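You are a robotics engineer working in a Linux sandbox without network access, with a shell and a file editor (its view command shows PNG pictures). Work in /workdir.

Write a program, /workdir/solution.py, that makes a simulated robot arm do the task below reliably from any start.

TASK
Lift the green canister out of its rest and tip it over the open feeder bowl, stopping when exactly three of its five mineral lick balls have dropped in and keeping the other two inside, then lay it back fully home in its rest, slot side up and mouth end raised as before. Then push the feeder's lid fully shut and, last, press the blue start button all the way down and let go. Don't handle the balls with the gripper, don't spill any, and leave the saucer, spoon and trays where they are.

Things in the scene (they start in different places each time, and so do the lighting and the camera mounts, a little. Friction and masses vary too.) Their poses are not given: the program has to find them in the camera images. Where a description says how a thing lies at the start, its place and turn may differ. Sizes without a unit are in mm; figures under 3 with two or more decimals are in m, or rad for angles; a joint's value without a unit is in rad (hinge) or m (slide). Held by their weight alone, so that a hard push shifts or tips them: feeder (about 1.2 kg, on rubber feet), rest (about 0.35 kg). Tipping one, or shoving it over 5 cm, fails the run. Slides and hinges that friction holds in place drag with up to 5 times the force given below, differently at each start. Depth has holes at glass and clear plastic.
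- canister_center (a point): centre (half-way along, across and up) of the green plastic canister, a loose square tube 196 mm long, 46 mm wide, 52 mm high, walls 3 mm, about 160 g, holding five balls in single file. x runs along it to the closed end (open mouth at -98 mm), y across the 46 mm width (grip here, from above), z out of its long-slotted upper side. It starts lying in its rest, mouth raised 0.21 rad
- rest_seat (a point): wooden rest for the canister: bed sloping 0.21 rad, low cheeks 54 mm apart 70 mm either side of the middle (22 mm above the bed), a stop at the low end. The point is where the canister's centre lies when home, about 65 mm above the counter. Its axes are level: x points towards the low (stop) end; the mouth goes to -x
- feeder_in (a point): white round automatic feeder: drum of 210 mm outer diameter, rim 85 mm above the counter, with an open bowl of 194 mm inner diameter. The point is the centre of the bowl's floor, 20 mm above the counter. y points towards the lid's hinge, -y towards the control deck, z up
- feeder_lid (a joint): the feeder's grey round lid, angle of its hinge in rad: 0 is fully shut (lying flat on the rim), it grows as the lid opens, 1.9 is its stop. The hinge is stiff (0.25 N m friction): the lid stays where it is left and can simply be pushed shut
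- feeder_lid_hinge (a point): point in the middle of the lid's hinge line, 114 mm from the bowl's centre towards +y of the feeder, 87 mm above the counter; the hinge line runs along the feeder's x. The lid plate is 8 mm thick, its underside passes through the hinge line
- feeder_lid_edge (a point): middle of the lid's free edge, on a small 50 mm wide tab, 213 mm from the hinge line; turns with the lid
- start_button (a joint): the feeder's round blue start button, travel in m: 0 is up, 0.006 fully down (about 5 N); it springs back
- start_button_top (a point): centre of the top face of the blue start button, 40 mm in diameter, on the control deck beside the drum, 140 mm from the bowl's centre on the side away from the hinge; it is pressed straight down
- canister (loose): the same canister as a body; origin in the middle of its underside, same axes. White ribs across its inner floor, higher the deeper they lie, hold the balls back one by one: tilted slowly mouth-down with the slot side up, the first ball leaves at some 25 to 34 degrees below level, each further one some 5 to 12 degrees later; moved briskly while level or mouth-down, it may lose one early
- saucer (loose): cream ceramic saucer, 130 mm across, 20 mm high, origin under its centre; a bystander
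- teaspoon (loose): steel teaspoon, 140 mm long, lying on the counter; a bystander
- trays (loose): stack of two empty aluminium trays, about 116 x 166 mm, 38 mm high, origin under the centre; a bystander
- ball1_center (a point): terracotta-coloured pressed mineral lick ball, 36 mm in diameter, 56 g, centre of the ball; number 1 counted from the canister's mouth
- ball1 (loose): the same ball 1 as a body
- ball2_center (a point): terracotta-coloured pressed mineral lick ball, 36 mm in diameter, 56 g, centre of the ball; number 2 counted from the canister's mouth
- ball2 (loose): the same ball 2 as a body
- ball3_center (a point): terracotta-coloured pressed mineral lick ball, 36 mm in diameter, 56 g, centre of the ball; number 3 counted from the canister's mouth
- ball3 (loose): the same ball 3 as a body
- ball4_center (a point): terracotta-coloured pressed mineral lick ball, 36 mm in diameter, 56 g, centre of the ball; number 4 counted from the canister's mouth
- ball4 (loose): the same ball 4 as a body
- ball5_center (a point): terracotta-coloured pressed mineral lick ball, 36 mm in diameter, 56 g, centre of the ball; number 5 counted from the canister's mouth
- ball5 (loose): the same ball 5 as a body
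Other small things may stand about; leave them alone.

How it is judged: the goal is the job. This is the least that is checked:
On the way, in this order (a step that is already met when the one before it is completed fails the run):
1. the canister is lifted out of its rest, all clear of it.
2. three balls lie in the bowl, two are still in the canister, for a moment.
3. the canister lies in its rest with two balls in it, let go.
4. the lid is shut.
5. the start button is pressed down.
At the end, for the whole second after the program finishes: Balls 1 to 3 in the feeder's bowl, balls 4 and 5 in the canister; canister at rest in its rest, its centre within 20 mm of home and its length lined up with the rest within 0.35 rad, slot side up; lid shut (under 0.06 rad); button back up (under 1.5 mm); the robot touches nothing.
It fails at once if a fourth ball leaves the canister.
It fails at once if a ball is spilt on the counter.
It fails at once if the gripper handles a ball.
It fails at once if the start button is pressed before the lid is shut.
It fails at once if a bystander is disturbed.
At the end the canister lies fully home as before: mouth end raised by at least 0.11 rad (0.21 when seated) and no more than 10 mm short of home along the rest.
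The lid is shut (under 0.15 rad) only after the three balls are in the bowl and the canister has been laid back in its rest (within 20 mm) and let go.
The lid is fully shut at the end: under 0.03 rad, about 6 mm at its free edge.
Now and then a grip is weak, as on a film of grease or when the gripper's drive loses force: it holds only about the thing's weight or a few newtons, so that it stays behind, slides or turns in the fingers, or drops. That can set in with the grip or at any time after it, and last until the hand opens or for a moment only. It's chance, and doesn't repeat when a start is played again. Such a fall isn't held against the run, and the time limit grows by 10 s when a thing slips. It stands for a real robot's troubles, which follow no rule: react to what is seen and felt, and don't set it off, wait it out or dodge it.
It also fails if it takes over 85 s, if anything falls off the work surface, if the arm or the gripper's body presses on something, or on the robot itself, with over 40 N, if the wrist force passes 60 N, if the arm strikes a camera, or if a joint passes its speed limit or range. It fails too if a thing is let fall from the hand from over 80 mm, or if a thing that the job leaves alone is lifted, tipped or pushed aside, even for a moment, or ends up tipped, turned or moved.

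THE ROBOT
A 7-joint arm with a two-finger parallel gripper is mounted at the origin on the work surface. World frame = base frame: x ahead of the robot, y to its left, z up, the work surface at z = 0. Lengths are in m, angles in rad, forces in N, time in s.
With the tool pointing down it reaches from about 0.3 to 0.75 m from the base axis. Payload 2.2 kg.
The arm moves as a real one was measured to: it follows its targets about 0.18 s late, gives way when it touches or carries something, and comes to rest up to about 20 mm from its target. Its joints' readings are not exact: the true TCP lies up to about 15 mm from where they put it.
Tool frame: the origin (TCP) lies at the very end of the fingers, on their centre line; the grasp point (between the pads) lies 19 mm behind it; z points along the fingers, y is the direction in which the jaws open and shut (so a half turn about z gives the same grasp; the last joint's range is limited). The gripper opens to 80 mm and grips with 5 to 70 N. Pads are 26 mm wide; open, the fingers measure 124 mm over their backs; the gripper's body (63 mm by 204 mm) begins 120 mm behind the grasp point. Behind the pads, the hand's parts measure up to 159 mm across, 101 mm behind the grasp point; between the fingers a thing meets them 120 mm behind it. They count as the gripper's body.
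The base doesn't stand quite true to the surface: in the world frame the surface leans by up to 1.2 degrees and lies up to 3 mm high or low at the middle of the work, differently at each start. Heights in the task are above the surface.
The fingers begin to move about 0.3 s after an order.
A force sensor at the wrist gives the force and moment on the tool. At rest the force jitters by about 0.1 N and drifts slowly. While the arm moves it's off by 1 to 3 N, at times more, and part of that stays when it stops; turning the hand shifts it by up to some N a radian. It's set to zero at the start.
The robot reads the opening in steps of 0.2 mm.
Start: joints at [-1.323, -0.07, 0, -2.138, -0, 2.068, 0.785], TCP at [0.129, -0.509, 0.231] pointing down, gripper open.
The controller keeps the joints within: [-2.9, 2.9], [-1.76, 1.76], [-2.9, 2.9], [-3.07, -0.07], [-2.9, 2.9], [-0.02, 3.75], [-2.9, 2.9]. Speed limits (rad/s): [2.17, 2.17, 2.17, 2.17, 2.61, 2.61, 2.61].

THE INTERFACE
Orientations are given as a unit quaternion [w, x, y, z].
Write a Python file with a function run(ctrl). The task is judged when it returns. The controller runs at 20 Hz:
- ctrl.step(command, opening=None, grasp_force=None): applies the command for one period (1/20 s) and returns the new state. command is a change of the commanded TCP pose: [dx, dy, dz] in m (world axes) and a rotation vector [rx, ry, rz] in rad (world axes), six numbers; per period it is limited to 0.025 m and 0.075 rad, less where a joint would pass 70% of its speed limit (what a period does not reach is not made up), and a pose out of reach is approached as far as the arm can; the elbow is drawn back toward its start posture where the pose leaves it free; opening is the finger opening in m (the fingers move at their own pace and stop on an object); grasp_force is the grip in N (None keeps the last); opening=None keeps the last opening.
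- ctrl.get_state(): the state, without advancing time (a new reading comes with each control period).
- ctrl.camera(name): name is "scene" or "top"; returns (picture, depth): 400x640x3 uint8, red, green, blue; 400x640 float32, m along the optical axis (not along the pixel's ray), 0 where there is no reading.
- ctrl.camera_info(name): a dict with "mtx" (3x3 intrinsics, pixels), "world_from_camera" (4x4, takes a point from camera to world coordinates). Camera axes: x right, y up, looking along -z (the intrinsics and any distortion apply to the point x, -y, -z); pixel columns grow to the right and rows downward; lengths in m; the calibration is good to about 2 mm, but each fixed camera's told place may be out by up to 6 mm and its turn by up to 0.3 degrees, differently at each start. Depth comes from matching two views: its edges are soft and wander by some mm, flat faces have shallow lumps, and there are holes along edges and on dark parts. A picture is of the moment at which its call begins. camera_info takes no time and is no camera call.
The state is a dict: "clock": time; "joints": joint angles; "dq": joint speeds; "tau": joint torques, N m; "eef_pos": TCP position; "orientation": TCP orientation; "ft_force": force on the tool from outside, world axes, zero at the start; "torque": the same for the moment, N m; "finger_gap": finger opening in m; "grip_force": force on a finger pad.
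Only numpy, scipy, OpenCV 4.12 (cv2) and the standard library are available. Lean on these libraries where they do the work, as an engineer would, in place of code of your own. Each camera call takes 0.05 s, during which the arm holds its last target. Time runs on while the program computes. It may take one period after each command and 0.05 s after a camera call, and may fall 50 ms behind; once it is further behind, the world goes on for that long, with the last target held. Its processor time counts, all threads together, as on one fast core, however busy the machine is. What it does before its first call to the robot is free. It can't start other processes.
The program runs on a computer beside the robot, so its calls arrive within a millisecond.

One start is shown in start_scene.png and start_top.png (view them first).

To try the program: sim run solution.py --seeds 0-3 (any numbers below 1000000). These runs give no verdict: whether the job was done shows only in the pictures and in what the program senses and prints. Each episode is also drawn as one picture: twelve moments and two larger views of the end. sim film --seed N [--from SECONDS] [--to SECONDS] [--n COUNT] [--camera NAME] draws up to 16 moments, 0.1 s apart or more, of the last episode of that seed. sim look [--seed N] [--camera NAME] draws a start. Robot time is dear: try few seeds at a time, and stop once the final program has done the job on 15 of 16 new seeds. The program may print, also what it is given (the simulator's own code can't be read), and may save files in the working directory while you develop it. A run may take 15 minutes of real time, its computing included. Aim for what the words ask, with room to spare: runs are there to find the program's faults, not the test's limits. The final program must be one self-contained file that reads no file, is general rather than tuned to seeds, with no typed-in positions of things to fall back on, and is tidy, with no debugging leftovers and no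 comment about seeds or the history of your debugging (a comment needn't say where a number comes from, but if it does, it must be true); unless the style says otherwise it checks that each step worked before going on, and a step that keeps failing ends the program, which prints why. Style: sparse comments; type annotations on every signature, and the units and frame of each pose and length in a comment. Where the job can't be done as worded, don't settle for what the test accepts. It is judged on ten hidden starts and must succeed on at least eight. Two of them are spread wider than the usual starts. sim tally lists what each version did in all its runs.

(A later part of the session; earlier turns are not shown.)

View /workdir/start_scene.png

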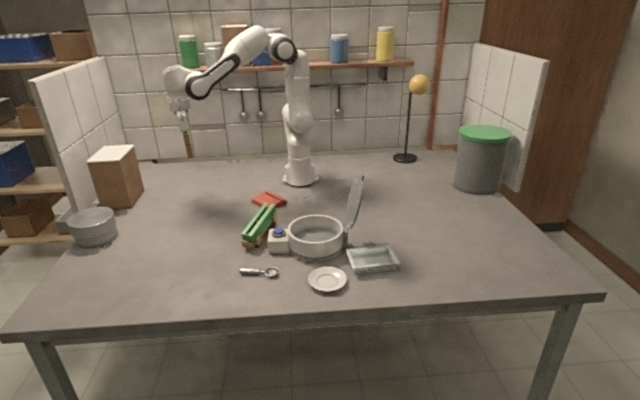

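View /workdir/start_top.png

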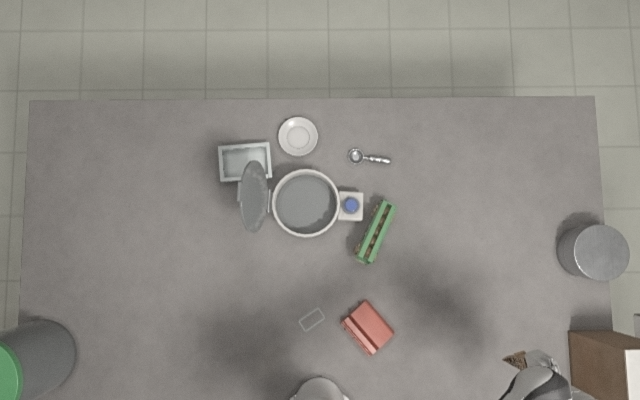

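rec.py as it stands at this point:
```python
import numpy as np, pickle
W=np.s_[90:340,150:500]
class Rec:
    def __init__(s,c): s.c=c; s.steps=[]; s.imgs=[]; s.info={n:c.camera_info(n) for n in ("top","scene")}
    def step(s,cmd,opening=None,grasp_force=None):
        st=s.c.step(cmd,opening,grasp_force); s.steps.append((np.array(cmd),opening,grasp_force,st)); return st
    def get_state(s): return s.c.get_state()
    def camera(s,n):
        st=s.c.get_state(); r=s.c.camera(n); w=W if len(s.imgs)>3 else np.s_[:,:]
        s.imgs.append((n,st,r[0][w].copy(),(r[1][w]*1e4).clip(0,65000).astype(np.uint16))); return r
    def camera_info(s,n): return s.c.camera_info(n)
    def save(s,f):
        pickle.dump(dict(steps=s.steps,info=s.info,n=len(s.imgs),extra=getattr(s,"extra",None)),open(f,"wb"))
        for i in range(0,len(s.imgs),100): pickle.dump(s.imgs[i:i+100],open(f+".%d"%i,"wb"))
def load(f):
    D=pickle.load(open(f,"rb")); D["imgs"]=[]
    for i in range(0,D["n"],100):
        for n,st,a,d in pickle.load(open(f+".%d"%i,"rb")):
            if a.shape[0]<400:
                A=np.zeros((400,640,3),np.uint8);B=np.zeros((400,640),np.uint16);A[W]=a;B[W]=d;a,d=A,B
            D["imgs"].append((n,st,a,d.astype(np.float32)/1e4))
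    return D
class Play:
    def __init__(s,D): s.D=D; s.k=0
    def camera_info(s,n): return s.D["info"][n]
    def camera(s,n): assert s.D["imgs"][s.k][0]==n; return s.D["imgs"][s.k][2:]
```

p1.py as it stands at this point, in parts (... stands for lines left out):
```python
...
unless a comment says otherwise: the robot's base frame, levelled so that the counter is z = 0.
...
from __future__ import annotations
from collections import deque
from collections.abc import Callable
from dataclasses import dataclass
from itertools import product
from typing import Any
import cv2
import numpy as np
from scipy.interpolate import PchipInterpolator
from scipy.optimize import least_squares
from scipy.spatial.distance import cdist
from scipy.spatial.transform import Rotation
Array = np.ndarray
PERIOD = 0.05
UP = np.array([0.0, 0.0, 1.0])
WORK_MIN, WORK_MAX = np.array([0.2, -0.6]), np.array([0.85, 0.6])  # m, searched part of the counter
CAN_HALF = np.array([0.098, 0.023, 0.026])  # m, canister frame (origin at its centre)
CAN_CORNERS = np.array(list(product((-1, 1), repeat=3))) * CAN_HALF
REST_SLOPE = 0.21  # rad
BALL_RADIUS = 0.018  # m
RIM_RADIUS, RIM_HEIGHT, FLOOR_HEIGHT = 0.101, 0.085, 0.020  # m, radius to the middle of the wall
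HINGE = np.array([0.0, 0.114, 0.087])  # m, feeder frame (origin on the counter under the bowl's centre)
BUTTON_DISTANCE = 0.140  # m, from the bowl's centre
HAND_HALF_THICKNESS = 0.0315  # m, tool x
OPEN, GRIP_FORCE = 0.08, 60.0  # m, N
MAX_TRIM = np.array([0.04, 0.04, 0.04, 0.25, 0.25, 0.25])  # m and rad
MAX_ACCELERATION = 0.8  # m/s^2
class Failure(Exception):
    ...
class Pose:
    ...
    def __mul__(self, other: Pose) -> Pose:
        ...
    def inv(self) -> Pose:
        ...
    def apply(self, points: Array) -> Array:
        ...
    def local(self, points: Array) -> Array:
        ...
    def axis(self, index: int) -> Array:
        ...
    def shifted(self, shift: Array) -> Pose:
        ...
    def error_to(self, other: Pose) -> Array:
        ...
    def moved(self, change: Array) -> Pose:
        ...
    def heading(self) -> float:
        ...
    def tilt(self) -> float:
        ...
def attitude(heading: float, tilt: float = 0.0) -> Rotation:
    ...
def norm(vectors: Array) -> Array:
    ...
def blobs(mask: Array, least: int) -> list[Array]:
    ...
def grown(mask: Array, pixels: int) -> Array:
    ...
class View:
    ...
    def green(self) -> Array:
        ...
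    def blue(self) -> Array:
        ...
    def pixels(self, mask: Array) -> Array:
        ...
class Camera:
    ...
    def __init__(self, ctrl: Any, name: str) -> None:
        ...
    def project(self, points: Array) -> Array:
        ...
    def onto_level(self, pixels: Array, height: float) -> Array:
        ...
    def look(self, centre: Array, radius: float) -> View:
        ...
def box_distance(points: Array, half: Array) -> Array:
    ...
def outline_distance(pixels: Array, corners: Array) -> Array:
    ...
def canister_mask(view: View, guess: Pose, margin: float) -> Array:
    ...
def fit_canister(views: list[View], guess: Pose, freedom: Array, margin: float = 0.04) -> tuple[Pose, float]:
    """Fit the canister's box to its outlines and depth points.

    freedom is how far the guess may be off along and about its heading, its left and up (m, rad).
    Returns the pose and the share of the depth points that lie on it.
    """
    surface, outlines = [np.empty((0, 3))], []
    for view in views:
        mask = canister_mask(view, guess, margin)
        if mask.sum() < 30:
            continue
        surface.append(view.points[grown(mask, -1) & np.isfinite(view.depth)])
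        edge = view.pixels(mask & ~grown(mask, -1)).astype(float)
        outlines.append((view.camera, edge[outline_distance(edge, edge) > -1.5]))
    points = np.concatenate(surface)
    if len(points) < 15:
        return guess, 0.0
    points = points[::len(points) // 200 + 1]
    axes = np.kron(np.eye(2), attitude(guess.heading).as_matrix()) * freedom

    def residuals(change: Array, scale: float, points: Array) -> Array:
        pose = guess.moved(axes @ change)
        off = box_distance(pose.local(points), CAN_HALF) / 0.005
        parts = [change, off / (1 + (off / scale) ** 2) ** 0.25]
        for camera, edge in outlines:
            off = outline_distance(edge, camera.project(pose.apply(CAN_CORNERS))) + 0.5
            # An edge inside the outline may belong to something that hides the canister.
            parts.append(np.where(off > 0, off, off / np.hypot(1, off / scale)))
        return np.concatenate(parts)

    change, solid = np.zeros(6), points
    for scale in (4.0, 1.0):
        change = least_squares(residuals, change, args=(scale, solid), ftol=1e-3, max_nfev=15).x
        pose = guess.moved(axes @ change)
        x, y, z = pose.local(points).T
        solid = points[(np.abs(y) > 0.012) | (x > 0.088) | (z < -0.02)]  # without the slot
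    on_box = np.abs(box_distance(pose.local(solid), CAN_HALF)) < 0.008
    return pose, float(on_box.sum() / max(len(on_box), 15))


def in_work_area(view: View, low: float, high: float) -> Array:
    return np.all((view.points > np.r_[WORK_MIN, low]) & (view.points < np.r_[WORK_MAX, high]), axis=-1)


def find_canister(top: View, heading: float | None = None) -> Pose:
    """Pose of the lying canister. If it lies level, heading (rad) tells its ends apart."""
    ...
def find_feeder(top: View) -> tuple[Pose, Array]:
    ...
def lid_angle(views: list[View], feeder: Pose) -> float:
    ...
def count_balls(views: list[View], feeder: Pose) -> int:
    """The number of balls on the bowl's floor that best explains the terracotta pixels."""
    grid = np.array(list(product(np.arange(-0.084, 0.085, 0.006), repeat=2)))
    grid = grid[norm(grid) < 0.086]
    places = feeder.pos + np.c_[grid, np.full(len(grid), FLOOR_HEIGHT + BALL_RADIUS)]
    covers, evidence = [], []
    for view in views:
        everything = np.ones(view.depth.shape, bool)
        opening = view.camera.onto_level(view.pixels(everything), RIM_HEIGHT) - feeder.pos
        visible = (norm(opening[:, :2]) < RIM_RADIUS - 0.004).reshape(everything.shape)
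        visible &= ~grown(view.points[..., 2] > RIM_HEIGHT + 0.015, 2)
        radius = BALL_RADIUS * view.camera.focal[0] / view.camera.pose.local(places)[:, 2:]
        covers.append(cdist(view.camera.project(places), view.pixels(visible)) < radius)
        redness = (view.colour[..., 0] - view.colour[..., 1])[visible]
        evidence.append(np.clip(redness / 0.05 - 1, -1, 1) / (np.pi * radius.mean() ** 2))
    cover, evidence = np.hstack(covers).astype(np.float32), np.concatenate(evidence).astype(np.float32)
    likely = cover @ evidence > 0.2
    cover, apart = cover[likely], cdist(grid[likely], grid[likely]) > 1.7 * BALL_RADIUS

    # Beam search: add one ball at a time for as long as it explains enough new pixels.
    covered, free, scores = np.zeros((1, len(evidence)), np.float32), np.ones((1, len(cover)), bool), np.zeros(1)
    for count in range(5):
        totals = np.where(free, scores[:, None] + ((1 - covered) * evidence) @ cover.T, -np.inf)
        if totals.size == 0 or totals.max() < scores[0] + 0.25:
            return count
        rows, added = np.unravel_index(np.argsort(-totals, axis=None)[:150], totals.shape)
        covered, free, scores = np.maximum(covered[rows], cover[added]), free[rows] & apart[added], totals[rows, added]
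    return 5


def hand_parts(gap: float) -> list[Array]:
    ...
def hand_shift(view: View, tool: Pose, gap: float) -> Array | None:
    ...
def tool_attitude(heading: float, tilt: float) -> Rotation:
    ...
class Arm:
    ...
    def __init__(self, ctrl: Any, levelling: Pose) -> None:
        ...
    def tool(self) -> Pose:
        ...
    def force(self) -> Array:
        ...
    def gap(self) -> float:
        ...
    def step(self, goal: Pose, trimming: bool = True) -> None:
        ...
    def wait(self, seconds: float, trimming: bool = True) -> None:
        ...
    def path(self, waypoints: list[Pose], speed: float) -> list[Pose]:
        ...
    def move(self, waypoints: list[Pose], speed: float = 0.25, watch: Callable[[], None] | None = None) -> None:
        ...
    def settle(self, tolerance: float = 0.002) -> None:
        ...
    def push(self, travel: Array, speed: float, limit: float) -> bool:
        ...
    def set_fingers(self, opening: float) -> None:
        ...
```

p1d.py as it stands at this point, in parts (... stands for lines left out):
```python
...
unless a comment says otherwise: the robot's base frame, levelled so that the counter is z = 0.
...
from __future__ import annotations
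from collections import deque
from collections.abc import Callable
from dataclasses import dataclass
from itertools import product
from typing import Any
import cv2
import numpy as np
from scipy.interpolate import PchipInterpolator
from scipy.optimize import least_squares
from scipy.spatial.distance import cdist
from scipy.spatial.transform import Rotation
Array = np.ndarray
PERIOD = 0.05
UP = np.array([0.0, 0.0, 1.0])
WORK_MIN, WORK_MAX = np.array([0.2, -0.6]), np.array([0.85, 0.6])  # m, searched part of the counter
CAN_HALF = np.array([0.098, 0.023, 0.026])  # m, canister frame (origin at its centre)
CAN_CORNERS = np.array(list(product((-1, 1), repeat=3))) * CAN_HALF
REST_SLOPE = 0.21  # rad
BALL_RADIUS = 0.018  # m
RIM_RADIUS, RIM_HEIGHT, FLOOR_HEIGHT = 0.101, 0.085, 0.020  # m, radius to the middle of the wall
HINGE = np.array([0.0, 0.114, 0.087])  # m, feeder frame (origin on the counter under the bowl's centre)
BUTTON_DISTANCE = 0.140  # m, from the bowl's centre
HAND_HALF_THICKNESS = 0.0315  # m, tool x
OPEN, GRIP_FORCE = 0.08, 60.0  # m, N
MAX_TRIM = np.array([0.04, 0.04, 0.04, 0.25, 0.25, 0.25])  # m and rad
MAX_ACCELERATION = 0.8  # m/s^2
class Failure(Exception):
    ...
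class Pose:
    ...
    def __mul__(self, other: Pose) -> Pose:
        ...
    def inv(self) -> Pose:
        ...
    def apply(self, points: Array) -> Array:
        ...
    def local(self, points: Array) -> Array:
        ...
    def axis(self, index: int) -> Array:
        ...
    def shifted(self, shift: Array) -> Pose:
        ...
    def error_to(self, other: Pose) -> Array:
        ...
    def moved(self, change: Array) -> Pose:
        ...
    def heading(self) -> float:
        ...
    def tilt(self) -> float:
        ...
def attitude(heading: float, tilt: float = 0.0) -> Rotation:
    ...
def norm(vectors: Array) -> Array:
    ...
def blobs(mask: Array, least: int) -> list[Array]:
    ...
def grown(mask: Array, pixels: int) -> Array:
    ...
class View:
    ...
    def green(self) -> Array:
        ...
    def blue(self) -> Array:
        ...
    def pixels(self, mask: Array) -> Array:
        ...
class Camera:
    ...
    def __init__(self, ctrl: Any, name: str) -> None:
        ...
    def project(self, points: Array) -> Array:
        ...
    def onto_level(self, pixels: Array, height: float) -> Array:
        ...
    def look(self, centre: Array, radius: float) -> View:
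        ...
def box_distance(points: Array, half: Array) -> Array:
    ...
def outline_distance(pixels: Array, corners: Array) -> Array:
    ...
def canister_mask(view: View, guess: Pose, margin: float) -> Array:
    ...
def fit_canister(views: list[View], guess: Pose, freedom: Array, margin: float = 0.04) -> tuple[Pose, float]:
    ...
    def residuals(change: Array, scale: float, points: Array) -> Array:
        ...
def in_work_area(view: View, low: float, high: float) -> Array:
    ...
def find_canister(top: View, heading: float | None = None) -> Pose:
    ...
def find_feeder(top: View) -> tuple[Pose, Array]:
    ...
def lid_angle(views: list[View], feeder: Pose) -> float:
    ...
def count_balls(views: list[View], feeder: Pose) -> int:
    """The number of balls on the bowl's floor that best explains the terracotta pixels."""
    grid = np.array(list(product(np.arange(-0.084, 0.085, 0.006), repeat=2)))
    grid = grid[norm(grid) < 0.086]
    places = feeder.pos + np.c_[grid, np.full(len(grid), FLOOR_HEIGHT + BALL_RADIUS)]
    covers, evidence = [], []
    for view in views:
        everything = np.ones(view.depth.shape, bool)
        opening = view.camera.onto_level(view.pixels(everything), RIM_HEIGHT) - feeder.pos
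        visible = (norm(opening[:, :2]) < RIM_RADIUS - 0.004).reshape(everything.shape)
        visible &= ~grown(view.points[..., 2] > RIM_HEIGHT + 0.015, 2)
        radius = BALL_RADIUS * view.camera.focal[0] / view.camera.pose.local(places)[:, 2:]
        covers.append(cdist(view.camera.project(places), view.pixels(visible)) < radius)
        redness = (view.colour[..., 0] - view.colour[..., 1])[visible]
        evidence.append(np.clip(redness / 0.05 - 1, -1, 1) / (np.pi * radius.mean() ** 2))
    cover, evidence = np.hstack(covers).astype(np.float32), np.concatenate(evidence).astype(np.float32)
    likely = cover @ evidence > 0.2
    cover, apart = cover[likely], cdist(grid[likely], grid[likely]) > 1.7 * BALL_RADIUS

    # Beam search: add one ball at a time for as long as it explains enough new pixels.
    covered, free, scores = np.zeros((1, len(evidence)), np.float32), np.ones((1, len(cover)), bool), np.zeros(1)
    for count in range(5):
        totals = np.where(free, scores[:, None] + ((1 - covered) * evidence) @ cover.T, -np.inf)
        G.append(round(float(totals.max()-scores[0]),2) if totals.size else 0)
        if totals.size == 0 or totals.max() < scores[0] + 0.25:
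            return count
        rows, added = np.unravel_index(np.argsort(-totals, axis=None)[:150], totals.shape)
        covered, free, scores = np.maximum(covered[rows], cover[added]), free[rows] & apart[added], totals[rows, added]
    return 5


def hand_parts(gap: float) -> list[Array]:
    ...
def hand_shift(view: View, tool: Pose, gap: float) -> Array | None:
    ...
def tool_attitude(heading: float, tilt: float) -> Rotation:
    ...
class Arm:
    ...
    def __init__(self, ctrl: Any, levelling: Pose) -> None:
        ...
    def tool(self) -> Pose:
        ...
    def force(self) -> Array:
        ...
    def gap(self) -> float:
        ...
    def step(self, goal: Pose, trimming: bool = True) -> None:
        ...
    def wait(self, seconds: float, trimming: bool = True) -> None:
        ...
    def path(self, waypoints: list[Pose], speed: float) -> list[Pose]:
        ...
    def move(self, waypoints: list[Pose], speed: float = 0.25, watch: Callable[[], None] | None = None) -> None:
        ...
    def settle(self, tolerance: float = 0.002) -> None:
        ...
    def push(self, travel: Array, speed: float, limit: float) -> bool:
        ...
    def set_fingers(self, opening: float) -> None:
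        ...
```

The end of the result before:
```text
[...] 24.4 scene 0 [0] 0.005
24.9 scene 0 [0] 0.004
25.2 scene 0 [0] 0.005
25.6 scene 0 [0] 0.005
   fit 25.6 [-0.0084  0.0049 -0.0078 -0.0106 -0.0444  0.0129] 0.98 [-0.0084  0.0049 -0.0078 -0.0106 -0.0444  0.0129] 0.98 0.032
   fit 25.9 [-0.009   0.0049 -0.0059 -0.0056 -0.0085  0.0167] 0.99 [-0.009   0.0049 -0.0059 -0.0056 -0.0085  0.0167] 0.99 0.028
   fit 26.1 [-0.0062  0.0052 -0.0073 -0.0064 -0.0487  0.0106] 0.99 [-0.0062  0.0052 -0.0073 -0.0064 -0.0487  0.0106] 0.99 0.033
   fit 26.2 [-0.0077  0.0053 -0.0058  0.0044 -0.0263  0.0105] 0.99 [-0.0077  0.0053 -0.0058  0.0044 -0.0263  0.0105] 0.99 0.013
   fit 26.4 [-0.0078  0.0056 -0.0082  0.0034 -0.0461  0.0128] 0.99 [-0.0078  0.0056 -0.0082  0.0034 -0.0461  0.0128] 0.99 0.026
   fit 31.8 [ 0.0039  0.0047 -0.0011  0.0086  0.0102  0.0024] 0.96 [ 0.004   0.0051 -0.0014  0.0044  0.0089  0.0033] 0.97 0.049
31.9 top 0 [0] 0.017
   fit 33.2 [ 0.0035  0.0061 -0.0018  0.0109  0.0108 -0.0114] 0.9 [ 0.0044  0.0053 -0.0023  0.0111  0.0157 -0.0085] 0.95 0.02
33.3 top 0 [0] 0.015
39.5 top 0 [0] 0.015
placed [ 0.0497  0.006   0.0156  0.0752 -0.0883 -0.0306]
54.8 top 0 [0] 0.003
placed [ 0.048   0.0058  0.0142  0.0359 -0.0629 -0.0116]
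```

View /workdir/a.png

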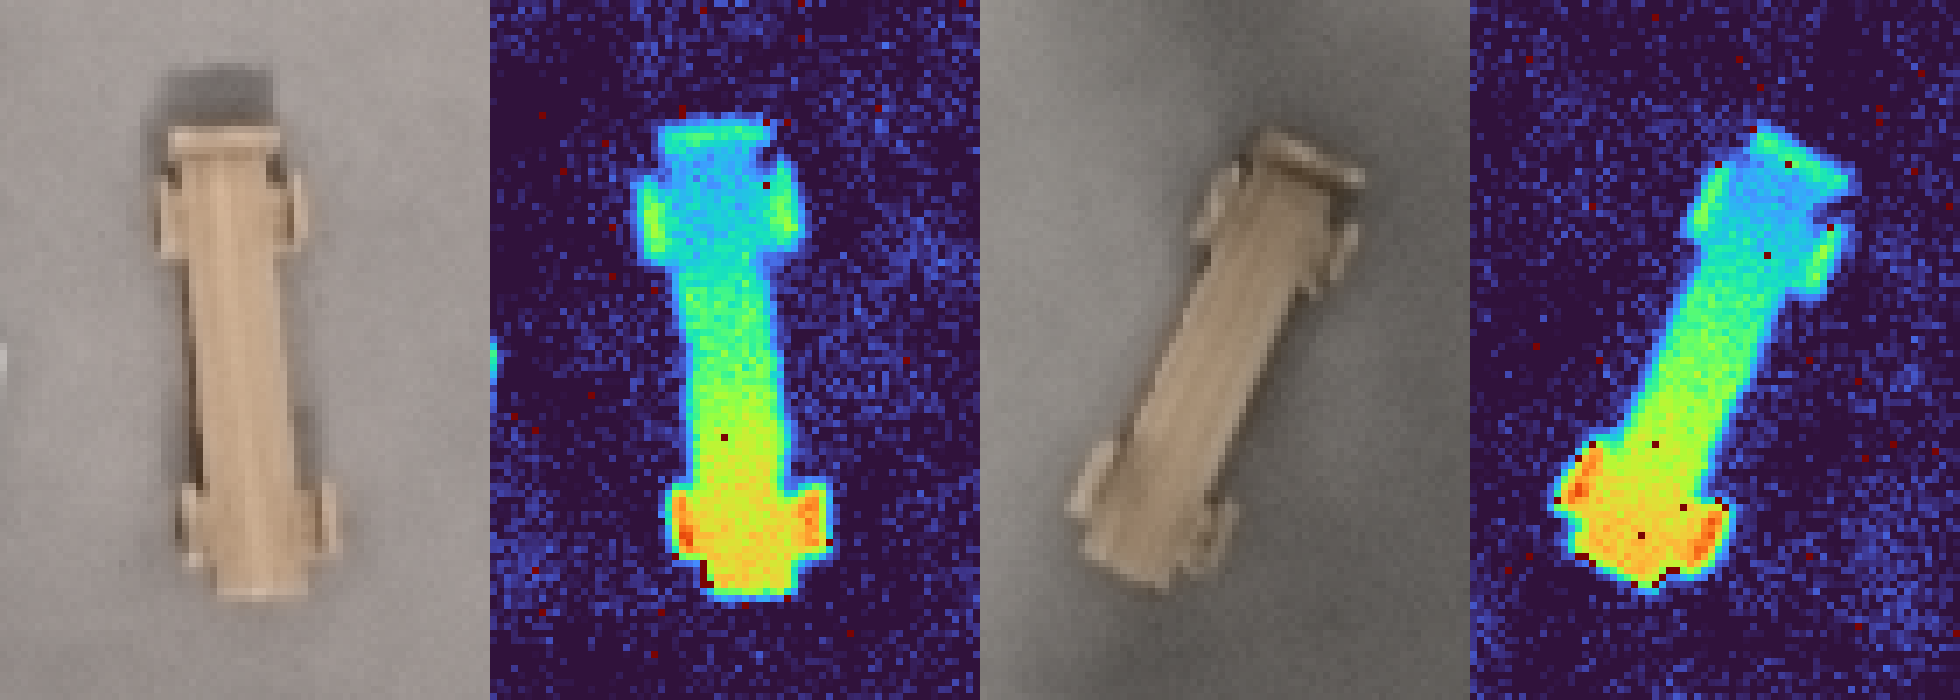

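```bash
cd /workdir; python3 - <<'E'
s=open("p1.py").read()
a=s.index("    surface, outlines = [np"); b=s.index("def in_work_area")
s=s[:a]+'''    points, eyes, outlines = np.empty((0, 3)), np.empty((0, 3)), []
    for view in views:
        mask = canister_mask(view, guess, margin)
        if mask.sum() >= 30:
            inner = view.points[grown(mask, -1) & np.isfinite(view.depth)]
            inner = inner[::len(inner) // 200 + 1]
            points, eyes = np.r_[points, inner], np.r_[eyes, np.tile(view.camera.pose.pos, (len(inner), 1))]
            edge = view.pixels(mask & ~grown(mask, -1)).astype(float)
            outlines.append((view.camera, edge[outline_distance(edge, edge) > -1.5]))
    if len(points) < 15:
        return guess, 0.0
    axes = np.kron(np.eye(2), attitude(guess.heading).as_matrix()) * freedom

    def outer_points(pose: Pose) -> Array:
        """The points that are not seen through the slot."""
        eye, rays = pose.local(eyes), pose.local(points) - pose.local(eyes)
        x, y, _ = (eye + rays * (CAN_HALF[2] - eye[:, 2:]) / rays[:, 2:]).T
        return points[(np.abs(y) > 0.012) | (x > 0.09) | (eye[:, 2] < 0.1)]

    def residuals(change: Array, scale: float, surface: Array) -> Array:
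        pose = guess.moved(axes @ change)
        off = box_distance(pose.local(surface), CAN_HALF) / 0.005
        parts = [change, off / (1 + (off / scale) ** 2) ** 0.25]
        for camera, edge in outlines:
            off = outline_distance(edge, camera.project(pose.apply(CAN_CORNERS))) + 0.5
            # An edge inside the outline may belong to something that hides the canister.
            parts.append(np.where(off > 0, off, off / np.hypot(1, off / scale)))
        return np.concatenate(parts)

    change, pose = np.zeros(6), guess
    for scale in (4.0, 1.0):
        change = least_squares(residuals, change, args=(scale, outer_points(pose)), ftol=1e-3, max_nfev=15).x
        pose = guess.moved(axes @ change)
    on_box = np.abs(box_distance(pose.local(outer_points(pose)), CAN_HALF)) < 0.008
    return pose, float(on_box.sum() / max(len(on_box), 15))


'''+s[b:]
s=s.replace("""        evidence.append(np.clip(redness / 0.05 - 1, -1, 1) / (np.pi * radius.mean() ** 2))
""","""        redness -= np.median(redness)
        threshold = max(0.025, 0.42 * np.sort(redness)[-12])
        evidence.append(np.clip(2 * (redness / threshold - 1), -1, 1) / (np.pi * radius.mean() ** 2))
""").replace("""        radius = BALL_RADIUS * view""","""        if visible.sum() < 200:
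            raise Failure("the bowl is hidden")
        radius = BALL_RADIUS * view""")
open("p1.py","w").write(s)
open("p1d.py","w").write(s.replace("        if totals.size == 0","        G.append(round(float(totals.max()-scores[0]),2) if totals.size else 0)\n        if totals.size == 0").replace("        threshold = max(0.025","        G.append(round(float(np.sort(redness)[-12]),3));V.append(np.where(visible,view.colour[...,0]-view.colour[...,1],-1))\n        threshold = max(0.025")+"\nG=[];V=[]\n")
E
cat >> t2.py <<'E'
V=[cv2.resize(cv2.applyColorMap(np.clip((v+.03)/.18*255,0,255).astype(np.uint8),cv2.COLORMAP_TURBO),(240,240),interpolation=0) for v in V[2:34]]
cv2.imwrite("a.png",np.vstack([np.hstack(V[i:i+8]) for i in range(0,32,8)]))
E
OMP_NUM_THREADS=1 python3 t2.py | cut -c1-170 | grep -v "scene 0 .*0\] 0.00[0-9]$" 
```

View /workdir/a.png

```text
[ 0.4774 -0.1553  0.0648] 0.05414423478594192 -0.19647299273015806
   fit 6.2 [ 0.001   0.0018  0.0006  0.0179 -0.001  -0.0073] 0.93 [ 0.0016  0.001   0.0068  0.0101  0.0826 -0.0017] 0.98 0.029
   fit 7.9 [ 0.0035  0.0018 -0.0004  0.0164 -0.0117 -0.004 ] 0.98 [ 0.0035  0.0016  0.0002  0.0112 -0.0089 -0.0011] 1.0 0.029
   fit 11.3 [-0.0096 -0.0025  0.0013  0.0028  0.0473 -0.0081] 0.97 [-0.0083 -0.0057 -0.0003  0.0099  0.0458 -0.0036] 0.97 0.038
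   fit 12.0 [-0.0091 -0.0026 -0.0023 -0.0139  0.0121 -0.0095] 0.95 [-0.0093 -0.0084 -0.0044  0.0017  0.0261  0.0033] 0.92 0.032
   fit 12.2 [-0.0096 -0.0028  0.0003 -0.0066  0.0348 -0.0102] 0.96 [-0.008  -0.0071 -0.0021  0.0035  0.0345  0.0011] 0.97 0.036
   fit 12.4 [-0.0099 -0.0025 -0.0012 -0.0104  0.0287 -0.0097] 0.96 [-0.0092 -0.0071 -0.0032  0.0019  0.0297  0.0016] 0.96 0.037
   fit 13.8 [-0.0128 -0.0025  0.002  -0.0039  0.0754 -0.0185] 0.98 [-0.0121 -0.0076  0.0002  0.009   0.0803  0.0036] 1.0 0.034
15.4 scene 1 [0.076, 0.59, -0.27] 0.004
   fit 15.4 [-0.0107 -0.0032 -0.0026 -0.018  -0.0584 -0.0149] 0.97 [-0.0122 -0.0076  0.0015 -0.0081 -0.0105  0.0131] 0.96 0.057
15.8 scene 1 [0.074, 0.87, -0.16] 0.004
16.2 scene 1 [0.08, 0.88, -0.04] 0.006
16.6 scene 1 [0.079, 0.87, -0.03] 0.005
17.0 scene 1 [0.078, 0.89, -0.01] 0.005
   fit 17.0 [-0.0134 -0.0042 -0.0002 -0.0074 -0.0036 -0.0113] 0.99 [-0.013  -0.0075  0.0006 -0.0083 -0.0072  0.0054] 0.99 0.04
17.4 scene 1 [0.081, 0.86, -0.09] 0.004
17.8 scene 1 [0.078, 0.88, -0.03] 0.005
18.2 scene 2 [0.075, 0.87, 0.36, -0.07] 0.007
18.6 scene 2 [0.083, 0.93, 0.55, -0.13] 0.007
   fit 18.6 [-0.014  -0.0049 -0.0013 -0.0095 -0.0251 -0.0107] 0.98 [-0.0117 -0.0069 -0.     -0.0037 -0.037  -0.0071] 0.99 0.039
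19.0 scene 2 [0.086, 0.94, 0.56, -0.11] 0.007
19.4 scene 2 [0.085, 0.95, 0.54, -0.08] 0.006
19.8 scene 2 [0.087, 0.94, 0.53, -0.12] 0.006
20.2 scene 2 [0.083, 0.96, 0.51, -0.11] 0.005
   fit 20.2 [-0.0133 -0.0046 -0.0023 -0.0125 -0.0331 -0.0155] 0.99 [-0.0115 -0.0064 -0.0013  0.0007 -0.0372 -0.0041] 1.0 0.037
20.6 scene 2 [0.087, 0.94, 0.55, -0.11] 0.005
21.0 scene 3 [0.08, 0.94, 0.54, 0.43, -0.12] 0.007
21.4 scene 3 [0.075, 0.96, 0.64, 0.39, -0.16] 0.006
21.8 scene 3 [0.075, 0.95, 0.72, 0.37, -0.17] 0.006
   fit 21.8 [-0.015  -0.005  -0.0012 -0.0241 -0.0202 -0.0251] 0.99 [-0.015  -0.007  -0.0004 -0.0002 -0.0268 -0.008 ] 0.99 0.036
22.2 scene 3 [0.075, 0.94, 0.71, 0.36, -0.17] 0.007
22.6 scene 3 [0.078, 0.93, 0.64, 0.32, -0.17] 0.007
23.0 scene 3 [0.08, 0.93, 0.67, 0.34, -0.16] 0.006
23.4 scene 3 [0.076, 0.95, 0.71, 0.37, -0.14] 0.007
   fit 23.4 [-0.0151 -0.0045  0.0011 -0.0157  0.0011 -0.0311] 0.95 [-0.0138 -0.007   0.003   0.0025 -0.0011 -0.0065] 0.96 0.038
23.8 scene 3 [0.082, 0.82, 0.56, 0.25, -0.04] 0.007
24.2 scene 3 [0.076, 0.86, 0.69, 0.42, 0.18] 0.008
24.6 scene 3 [0.076, 0.88, 0.68, 0.42, 0.2] 0.007
25.0 scene 3 [0.076, 0.89, 0.66, 0.41, 0.19] 0.007
   fit 25.0 [-0.0144 -0.0045  0.0006 -0.02    0.0043 -0.039 ] 0.98 [-0.0127 -0.0066  0.0023  0.0016 -0.0074 -0.0092] 0.99 0.033
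25.4 scene 3 [0.076, 0.89, 0.8, 0.43, 0.2] 0.007
   fit 25.6 [-0.016  -0.0039  0.002  -0.0151  0.0228 -0.0407] 0.97 [-0.0144 -0.0058  0.0038  0.0069  0.0048 -0.0095] 0.96 0.032
25.8 scene 3 [0.074, 0.89, 0.69, 0.43, 0.19] 0.009
   fit 25.8 [-0.016  -0.004   0.0014 -0.0172  0.0184 -0.0347] 0.98 [-0.0144 -0.0059  0.0028  0.0052 -0.0014 -0.0058] 1.0 0.037
   fit 30.4 [ 0.0036  0.0011 -0.0004  0.0159  0.0296 -0.0086] 0.92 [ 0.0047  0.0008  0.0067  0.0138  0.1152 -0.006 ] 0.89 0.033
30.4 top 5 [0.139, 0.99, 0.87, 0.86, 0.81, 0.74] 0.043
   fit 32.3 [ 0.003   0.0017  0.0011  0.015   0.0312 -0.0094] 0.93 [ 0.0036  0.0011  0.0046  0.0082  0.106  -0.0037] 0.96 0.032
32.4 top 5 [0.14, 0.99, 0.86, 0.85, 0.8, 0.72] 0.029
38.5 top 5 [0.128, 0.97, 0.91, 0.9, 0.85, 0.81] 0.03
placed [-0.0051  0.0018  0.0004  0.0656 -0.0268 -0.025 ]
52.4 top 0 [0.002, 0] 0.005
placed [-0.0046  0.0018  0.0002  0.0614 -0.0064 -0.0288]
[ 0.4778 -0.1513  0.066 ] -0.470965058809971 -0.18599543221300396
   fit 6.0 [ 0.0023  0.0047 -0.      0.0086  0.0109 -0.0068] 0.91 [ 0.0021  0.0044 -0.0022 -0.0145 -0.0277 -0.0076] 0.95 0.03
   fit 7.7 [ 0.0044  0.0061  0.0042  0.0296  0.0598 -0.0099] 0.9 [ 0.0033  0.0051  0.0003  0.0054  0.0156 -0.0021] 0.97 0.026
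   fit 12.0 [-0.0062  0.0099 -0.0066 -0.0149  0.0344  0.0229] 0.84 [-0.001   0.0117 -0.0051  0.0009  0.0408  0.0003] 0.99 0.027
   fit 12.8 [-0.0044  0.0078 -0.0037 -0.0033  0.0745  0.0062] 0.98 [-0.0044  0.0078 -0.0037 -0.0033  0.0745  0.0062] 0.98 0.017
   fit 14.4 [-0.0043  0.0096 -0.0043  0.0039  0.0707  0.0089] 0.95 [-0.0043  0.0096 -0.0043  0.0039  0.0707  0.0089] 0.95 0.02
   fit 16.1 [-0.0044  0.0077 -0.0038  0.003   0.0518  0.0038] 0.99 [-0.0044  0.0077 -0.0038  0.003   0.0518  0.0038] 0.99 0.021
   fit 17.6 [-0.0058  0.0078 -0.0032 -0.0124  0.08   -0.0154] 0.95 [-0.0039  0.0103 -0.0058 -0.0015 -0.0174  0.0017] 0.98 0.032
   fit 19.2 [-0.006   0.0064 -0.0052 -0.0254 -0.0538 -0.0019] 0.94 [-0.0062  0.0086 -0.0047 -0.0133 -0.0577  0.0074] 0.96 0.032
   fit 20.9 [-0.0064  0.0057 -0.005  -0.0163 -0.0409  0.0054] 0.95 [-0.0065  0.0068 -0.0048 -0.0087 -0.0408  0.0102] 0.99 0.029
   fit 22.4 [-0.0072  0.0049 -0.0053 -0.0191 -0.024   0.0157] 0.95 [-0.0073  0.0054 -0.0052 -0.0141 -0.0248  0.0184] 0.96 0.024
   fit 24.1 [-0.0107  0.006  -0.003  -0.0086  0.0001  0.0176] 0.97 [-0.0107  0.006  -0.003  -0.0086  0.0001  0.0176] 0.97 0.022
   fit 25.6 [-0.0077  0.0049 -0.0077 -0.0107 -0.043   0.0128] 0.98 [-0.0077  0.0049 -0.0077 -0.0107 -0.043   0.0128] 0.98 0.028
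   fit 25.9 [-0.0085  0.0049 -0.0059 -0.0059 -0.0079  0.0165] 0.99 [-0.0085  0.0049 -0.0059 -0.0059 -0.0079  0.0165] 0.99 0.026
   fit 26.1 [-0.0056  0.0052 -0.0073 -0.0066 -0.0489  0.0107] 0.99 [-0.0056  0.0052 -0.0073 -0.0066 -0.0489  0.0107] 0.99 0.022
   fit 26.2 [-0.007   0.0053 -0.0058  0.0043 -0.0253  0.0105] 0.99 [-0.007   0.0053 -0.0058  0.0043 -0.0253  0.0105] 0.99 0.022
   fit 26.4 [-0.0071  0.0056 -0.0082  0.0034 -0.0444  0.0129] 0.99 [-0.0071  0.0056 -0.0082  0.0034 -0.0444  0.0129] 0.99 0.022
   fit 31.8 [ 0.0044  0.0046 -0.0009  0.0078  0.0091  0.0019] 0.94 [ 0.0044  0.0048 -0.0015  0.0035  0.0065  0.0028] 0.96 0.026
31.9 top 0 [0.005, 0] 0.015
   fit 33.2 [ 0.0039  0.0058 -0.0019  0.0077  0.0105 -0.0114] 0.94 [ 0.0047  0.0052 -0.0022  0.0105  0.0152 -0.008 ] 0.98 0.024
33.3 top 0 [0.006, 0] 0.016
39.5 top 0 [0.004, 0] 0.017
placed [ 0.0496  0.0058  0.0134  0.0747 -0.093  -0.0294]
54.8 top 0 [0.001, 0] 0.004
placed [ 0.0479  0.0058  0.0132  0.032  -0.072  -0.0104]
```

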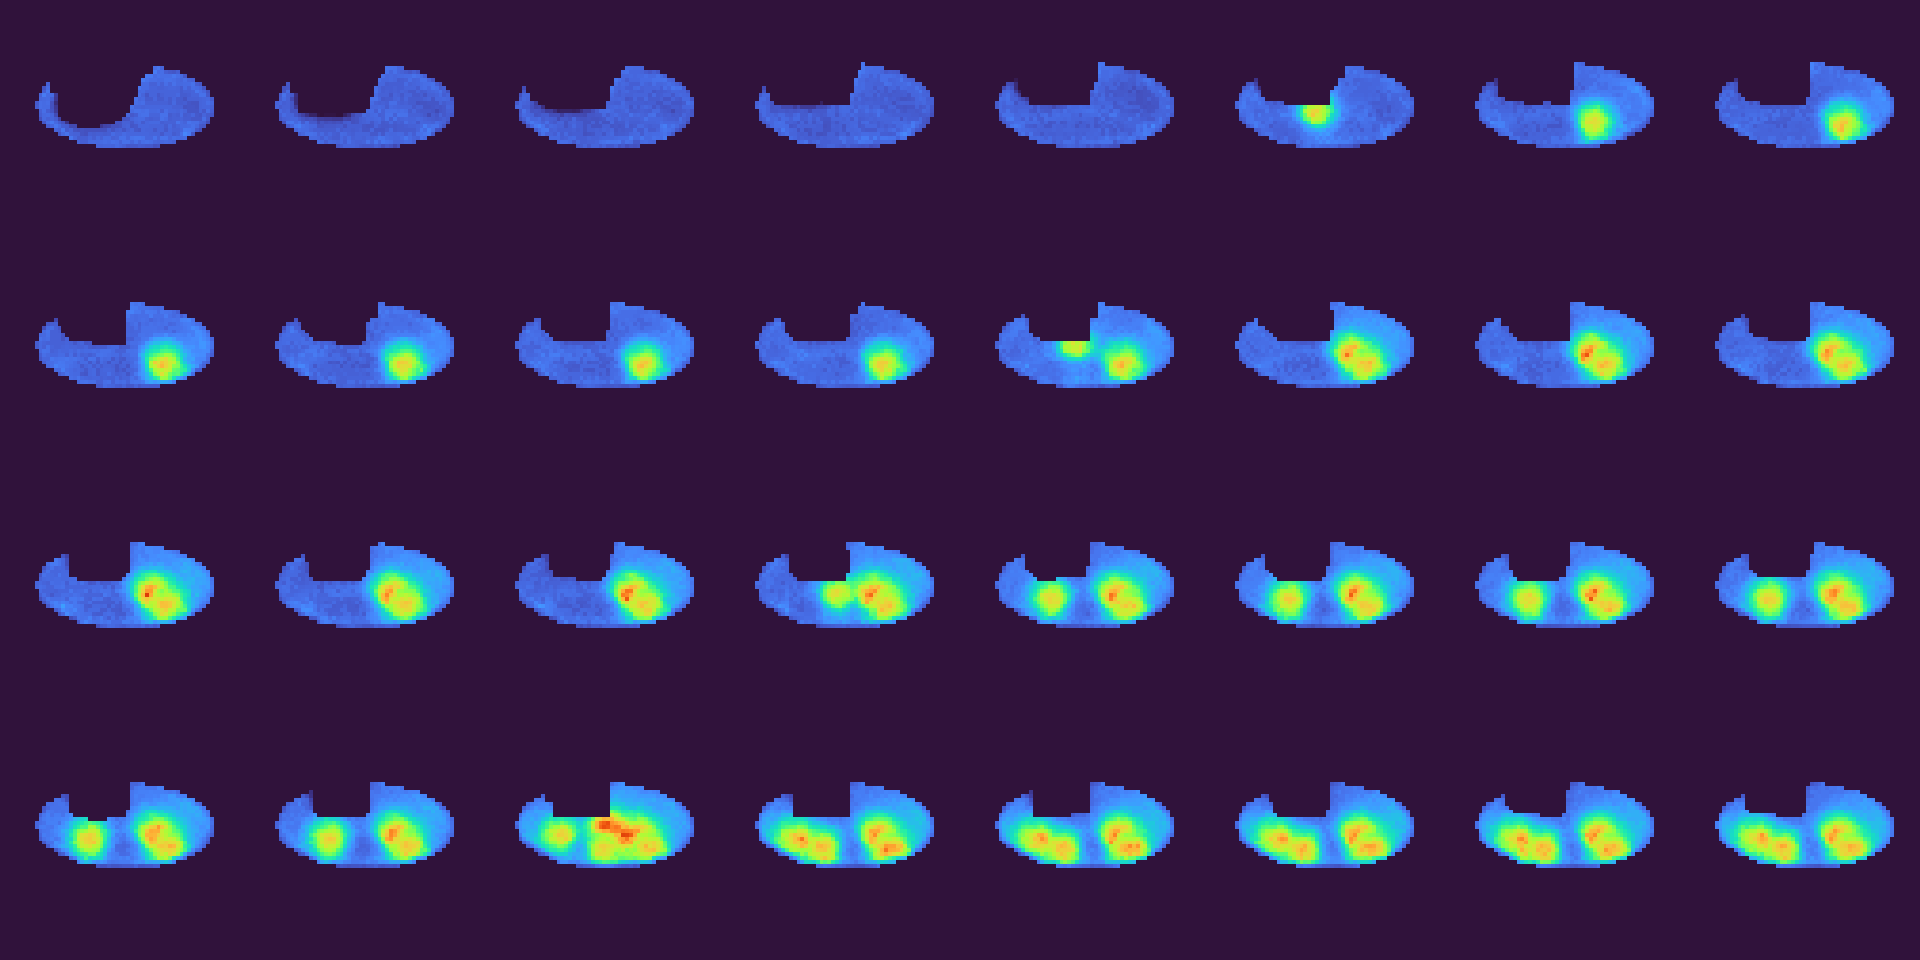

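```bash
cd /workdir; cat > t3.py <<'E'
from p1 import *
from rec import *
np.set_printoptions(precision=4,suppress=True,linewidth=200)
for f in ("488988","482218"):
    D=load(f"data/ex2_{f}.pkl"); c=Play(D)
    c.k=0; top=Camera(c,"top"); c.k=2; mid=np.array([.525,0,0])
    tv=top.look(mid,.6); can=find_canister(tv); fr=Pose(np.r_[can.pos[:2],0],attitude(can.heading))
    for c.k,x in enumerate(D["imgs"]):
        if x[0]=="top" and 11<x[1]["clock"]<26 and c.k%20<2:
            v=top.look(fr.pos,.2); L=fr.local(v.points); m=blobs(np.all((L>[-.17,-.09,.017])&(L<[.17,.09,.09]),-1),100)[0]
            P=L[m]; h=P[:,2]; P=P[:,:2]; mu=P.mean(0); ax=np.linalg.svd(P-mu,full_matrices=False)[2][0]; ax*=np.sign(ax[0]); s=(P-mu)@ax
            print(m.sum(),mu,round(np.arctan2(ax[1],ax[0]),3),np.percentile(s,[1,99])+mu[0],np.polyfit(s,h,1))
    if f=="488988":
        for t0,t1 in ((31.7,33),(42.2,44),(49.2,51)):
            print()
            for cm,_,_,s in D["steps"]:
                if t0<s["clock"]<t1: print(round(s["clock"],2),s["eef_pos"],s["ft_force"].round(1))
E
python3 t3.py
```

```text
1082 [-0.0059  0.0004] 0.01 [-0.1031  0.1008] [-0.1563  0.0392]
1099 [-0.0022  0.001 ] 0.008 [-0.103   0.1028] [-0.1509  0.0381]
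1103 [-0.0045  0.0002] 0.007 [-0.1019  0.1031] [-0.1583  0.0386]
1105 [-0.0047  0.0003] 0.0 [-0.1055  0.1025] [-0.1551  0.0387]
1113 [-0.003   0.0001] 0.008 [-0.1024  0.1035] [-0.1508  0.0385]
1094 [-0.0024  0.0007] 0.005 [-0.1021  0.1033] [-0.1621  0.0387]
1121 [-0.0027  0.0009] 0.006 [-0.1048  0.1037] [-0.1598  0.0383]

31.75 [ 0.4787 -0.1628  0.0675] [ 1.3  0.2 -1.5]
31.8 [ 0.4784 -0.1628  0.0662] [ 1.1  0.1 -2.4]
31.85 [ 0.4781 -0.1628  0.0649] [ 2.  -0.3 -1.1]
31.9 [ 0.4777 -0.1628  0.0636] [ 1.5 -0.3 -2.3]
31.95 [ 0.4774 -0.1627  0.0625] [ 1.9 -0.4 -1.4]
32.0 [ 0.477  -0.1627  0.0613] [ 1.8 -0.4 -1.1]
32.05 [ 0.4766 -0.1627  0.0602] [ 1.4 -0.3 -0.9]
32.1 [ 0.4763 -0.1627  0.059 ] [ 1.2 -0.7 -1.6]
32.15 [ 0.4759 -0.1628  0.0577] [ 1.3  0.2 -2.3]
32.2 [ 0.4757 -0.1628  0.0563] [ 1.4  0.3 -1.2]
32.25 [ 0.4754 -0.1628  0.0547] [ 1.6 -0.3 -1.7]
32.3 [ 0.4753 -0.1629  0.0531] [ 6.3  2.2 16.6]
32.45 [ 0.4756 -0.163   0.0531] [2.4 0.6 3.4]
32.5 [ 0.4756 -0.163   0.0531] [2.1 0.4 3. ]
32.55 [ 0.4756 -0.163   0.0531] [2.  0.5 3.1]
32.6 [ 0.4756 -0.163   0.0531] [2.1 0.3 3.7]
32.65 [ 0.4756 -0.1629  0.053 ] [2.1 0.4 4.3]
32.7 [ 0.4755 -0.1629  0.053 ] [2.3 0.1 5.1]
32.75 [ 0.4755 -0.1629  0.053 ] [2.3 0.  5.6]
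32.8 [ 0.4756 -0.1629  0.053 ] [1.2 0.4 6.8]
32.85 [ 0.4756 -0.1629  0.053 ] [0.2 0.5 8. ]
32.9 [ 0.4757 -0.1629  0.0529] [-1.   0.4  8.9]
32.95 [ 0.4757 -0.1629  0.0529] [-1.5  0.4  9.7]

42.25 [0.4584 0.0765 0.1185] [0.1 2.  4.5]
42.3 [0.4584 0.0765 0.118 ] [-0.6  2.   4.5]
42.35 [0.4585 0.0765 0.1176] [-0.8  1.9  4.7]
42.4 [0.4585 0.0765 0.1172] [-0.9  1.9  4.6]
42.45 [0.4585 0.0765 0.1168] [-0.8  1.7  4.4]
42.5 [0.4585 0.0765 0.1164] [-1.2  1.6  4.7]
42.55 [0.4586 0.0765 0.1159] [-1.   1.4  4.4]
42.6 [0.4586 0.0765 0.1153] [-1.6  0.6  4.6]
42.65 [0.4586 0.0765 0.1146] [-1.   0.5  4.6]
42.7 [0.4586 0.0765 0.1139] [-1.1  1.2  5.1]
42.75 [0.4586 0.0765 0.113 ] [-1.1  0.7  4.5]
42.8 [0.4586 0.0765 0.1121] [-1.2  0.3  4.5]
42.85 [0.4586 0.0765 0.1112] [-1.   0.7  4.9]
42.9 [0.4587 0.0765 0.1102] [-1.7  0.7  4.7]
42.95 [0.4587 0.0764 0.1091] [-2.1 -0.1  4.7]
43.0 [0.4587 0.0765 0.1081] [-2.   0.1  4.6]
43.05 [0.4589 0.0765 0.1074] [-4.5  0.1  9.6]
43.1 [0.4589 0.0764 0.1073] [-5.6 -0.1 10.7]
43.15 [0.4589 0.0765 0.1072] [-5.7 -0.8 10.7]
43.2 [0.459  0.0765 0.1072] [-5.9 -0.5 10.5]
43.25 [0.459  0.0765 0.1072] [-6.3 -0.7 11. ]
43.3 [0.459  0.0765 0.1071] [-6.9 -0.6 12.2]
43.35 [0.459  0.0765 0.107 ] [-7.7 -0.5 13.1]
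43.4 [0.459  0.0765 0.1069] [-8.1 -0.5 14.4]
43.45 [0.459  0.0765 0.1068] [-8.9 -0.4 15.6]
43.5 [0.4591 0.0765 0.1067] [-9.3 -0.5 16.4]
43.55 [0.4591 0.0765 0.1066] [-9.3 -0.5 17.2]
43.6 [0.4591 0.0765 0.1065] [-9.8 -0.5 18.3]
43.65 [0.4591 0.0765 0.1065] [-10.9  -0.5  19.4]
43.7 [0.4591 0.0765 0.1064] [-11.4  -0.   20.2]
43.75 [0.4591 0.0765 0.1063] [-11.6  -0.4  21.1]
43.8 [0.4591 0.0765 0.1062] [-12.   -0.6  21.5]
43.85 [0.4591 0.0765 0.1062] [-12.2  -0.5  21.6]
43.9 [0.4592 0.0765 0.1063] [-12.3  -0.7  21.7]
43.95 [0.4592 0.0765 0.1062] [-12.1  -0.4  21.9]

49.25 [ 0.4689 -0.0028  0.095 ] [-0.2  0.   2.1]
49.3 [ 0.469  -0.0029  0.0942] [0.2 0.1 2.4]
49.35 [ 0.469  -0.0029  0.0935] [-0.  -0.2  3.1]
49.4 [ 0.469  -0.0028  0.093 ] [-0.   0.1  3.6]
49.45 [ 0.4691 -0.0028  0.0925] [-0.4 -0.3  4.3]
49.5 [ 0.4691 -0.0029  0.0921] [-0.2 -0.1  3.6]
49.55 [ 0.4692 -0.0029  0.0917] [-0.  -0.   3.5]
49.6 [ 0.4692 -0.0028  0.0913] [-0.5  0.   3.9]
49.65 [ 0.4692 -0.0028  0.0909] [-0.9 -0.3  4. ]
49.7 [ 0.4693 -0.0028  0.0904] [-1.1 -0.1  4.5]
49.75 [ 0.4693 -0.0028  0.0899] [-1.6  0.   4.9]
49.8 [ 0.4693 -0.0028  0.0894] [-1.6  0.4  5.2]
49.85 [ 0.4693 -0.0028  0.089 ] [-2.9  0.3  6.2]
49.9 [ 0.4694 -0.0028  0.0887] [-3.9  0.5  8. ]
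49.95 [ 0.4694 -0.0028  0.0886] [-3.9  0.4  8.4]
50.0 [ 0.4694 -0.0028  0.0886] [-4.   0.4  8.7]
50.05 [ 0.4694 -0.0028  0.0886] [-4.1  0.3  8.9]
50.1 [ 0.4694 -0.0028  0.0885] [-4.6  0.4  9.6]
50.15 [ 0.4694 -0.0028  0.0885] [-4.5  0.3  9.6]
50.2 [ 0.4694 -0.0028  0.0884] [-5.   0.6 10.7]
50.25 [ 0.4694 -0.0028  0.0883] [-5.3  0.6 10.6]
50.3 [ 0.4695 -0.0028  0.0883] [-5.5  1.  11.3]
50.35 [ 0.4695 -0.0027  0.0882] [-5.9  1.2 11.3]
50.4 [ 0.4695 -0.0027  0.0882] [-6.   1.3 11.6]
50.45 [ 0.4695 -0.0027  0.0881] [-6.1  1.4 12.4]
50.5 [ 0.4695 -0.0027  0.0881] [-6.3  1.2 12.9]
50.55 [ 0.4695 -0.0027  0.088 ] [-6.7  1.2 13.6]
50.6 [ 0.4695 -0.0027  0.0879] [-7.1  1.5 14.4]
50.65 [ 0.4695 -0.0027  0.0879] [-7.2  1.5 14.4]
50.7 [ 0.4695 -0.0027  0.0878] [-7.8  1.5 15.3]
50.75 [ 0.4695 -0.0027  0.0878] [-8.   1.3 15.8]
50.8 [ 0.4695 -0.0027  0.0877] [-8.4  1.6 16.3]
50.85 [ 0.4695 -0.0027  0.0877] [-8.   1.4 16.3]
50.9 [ 0.4695 -0.0026  0.0877] [-8.3  1.4 16.4]
50.95 [ 0.4695 -0.0026  0.0877] [-8.1  1.6 16.2]
1088 [-0.0072  0.0022] 0.004 [-0.1061  0.1008] [-0.154   0.0383]
1100 [-0.0065  0.0021] 0.007 [-0.1042  0.102 ] [-0.1668  0.0389]
1137 [-0.0083  0.0019] 0.007 [-0.1059  0.1005] [-0.1608  0.0387]
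1105 [-0.0075  0.0019] 0.012 [-0.1065  0.1018] [-0.1573  0.0386]
1132 [-0.0064  0.0016] 0.006 [-0.1066  0.1027] [-0.1497  0.0385]
1109 [-0.0069  0.0022] -0.004 [-0.1058  0.1021] [-0.156   0.0389]
1109 [-0.0085  0.0021] 0.009 [-0.107  0.1  ] [-0.1579  0.0386]
```

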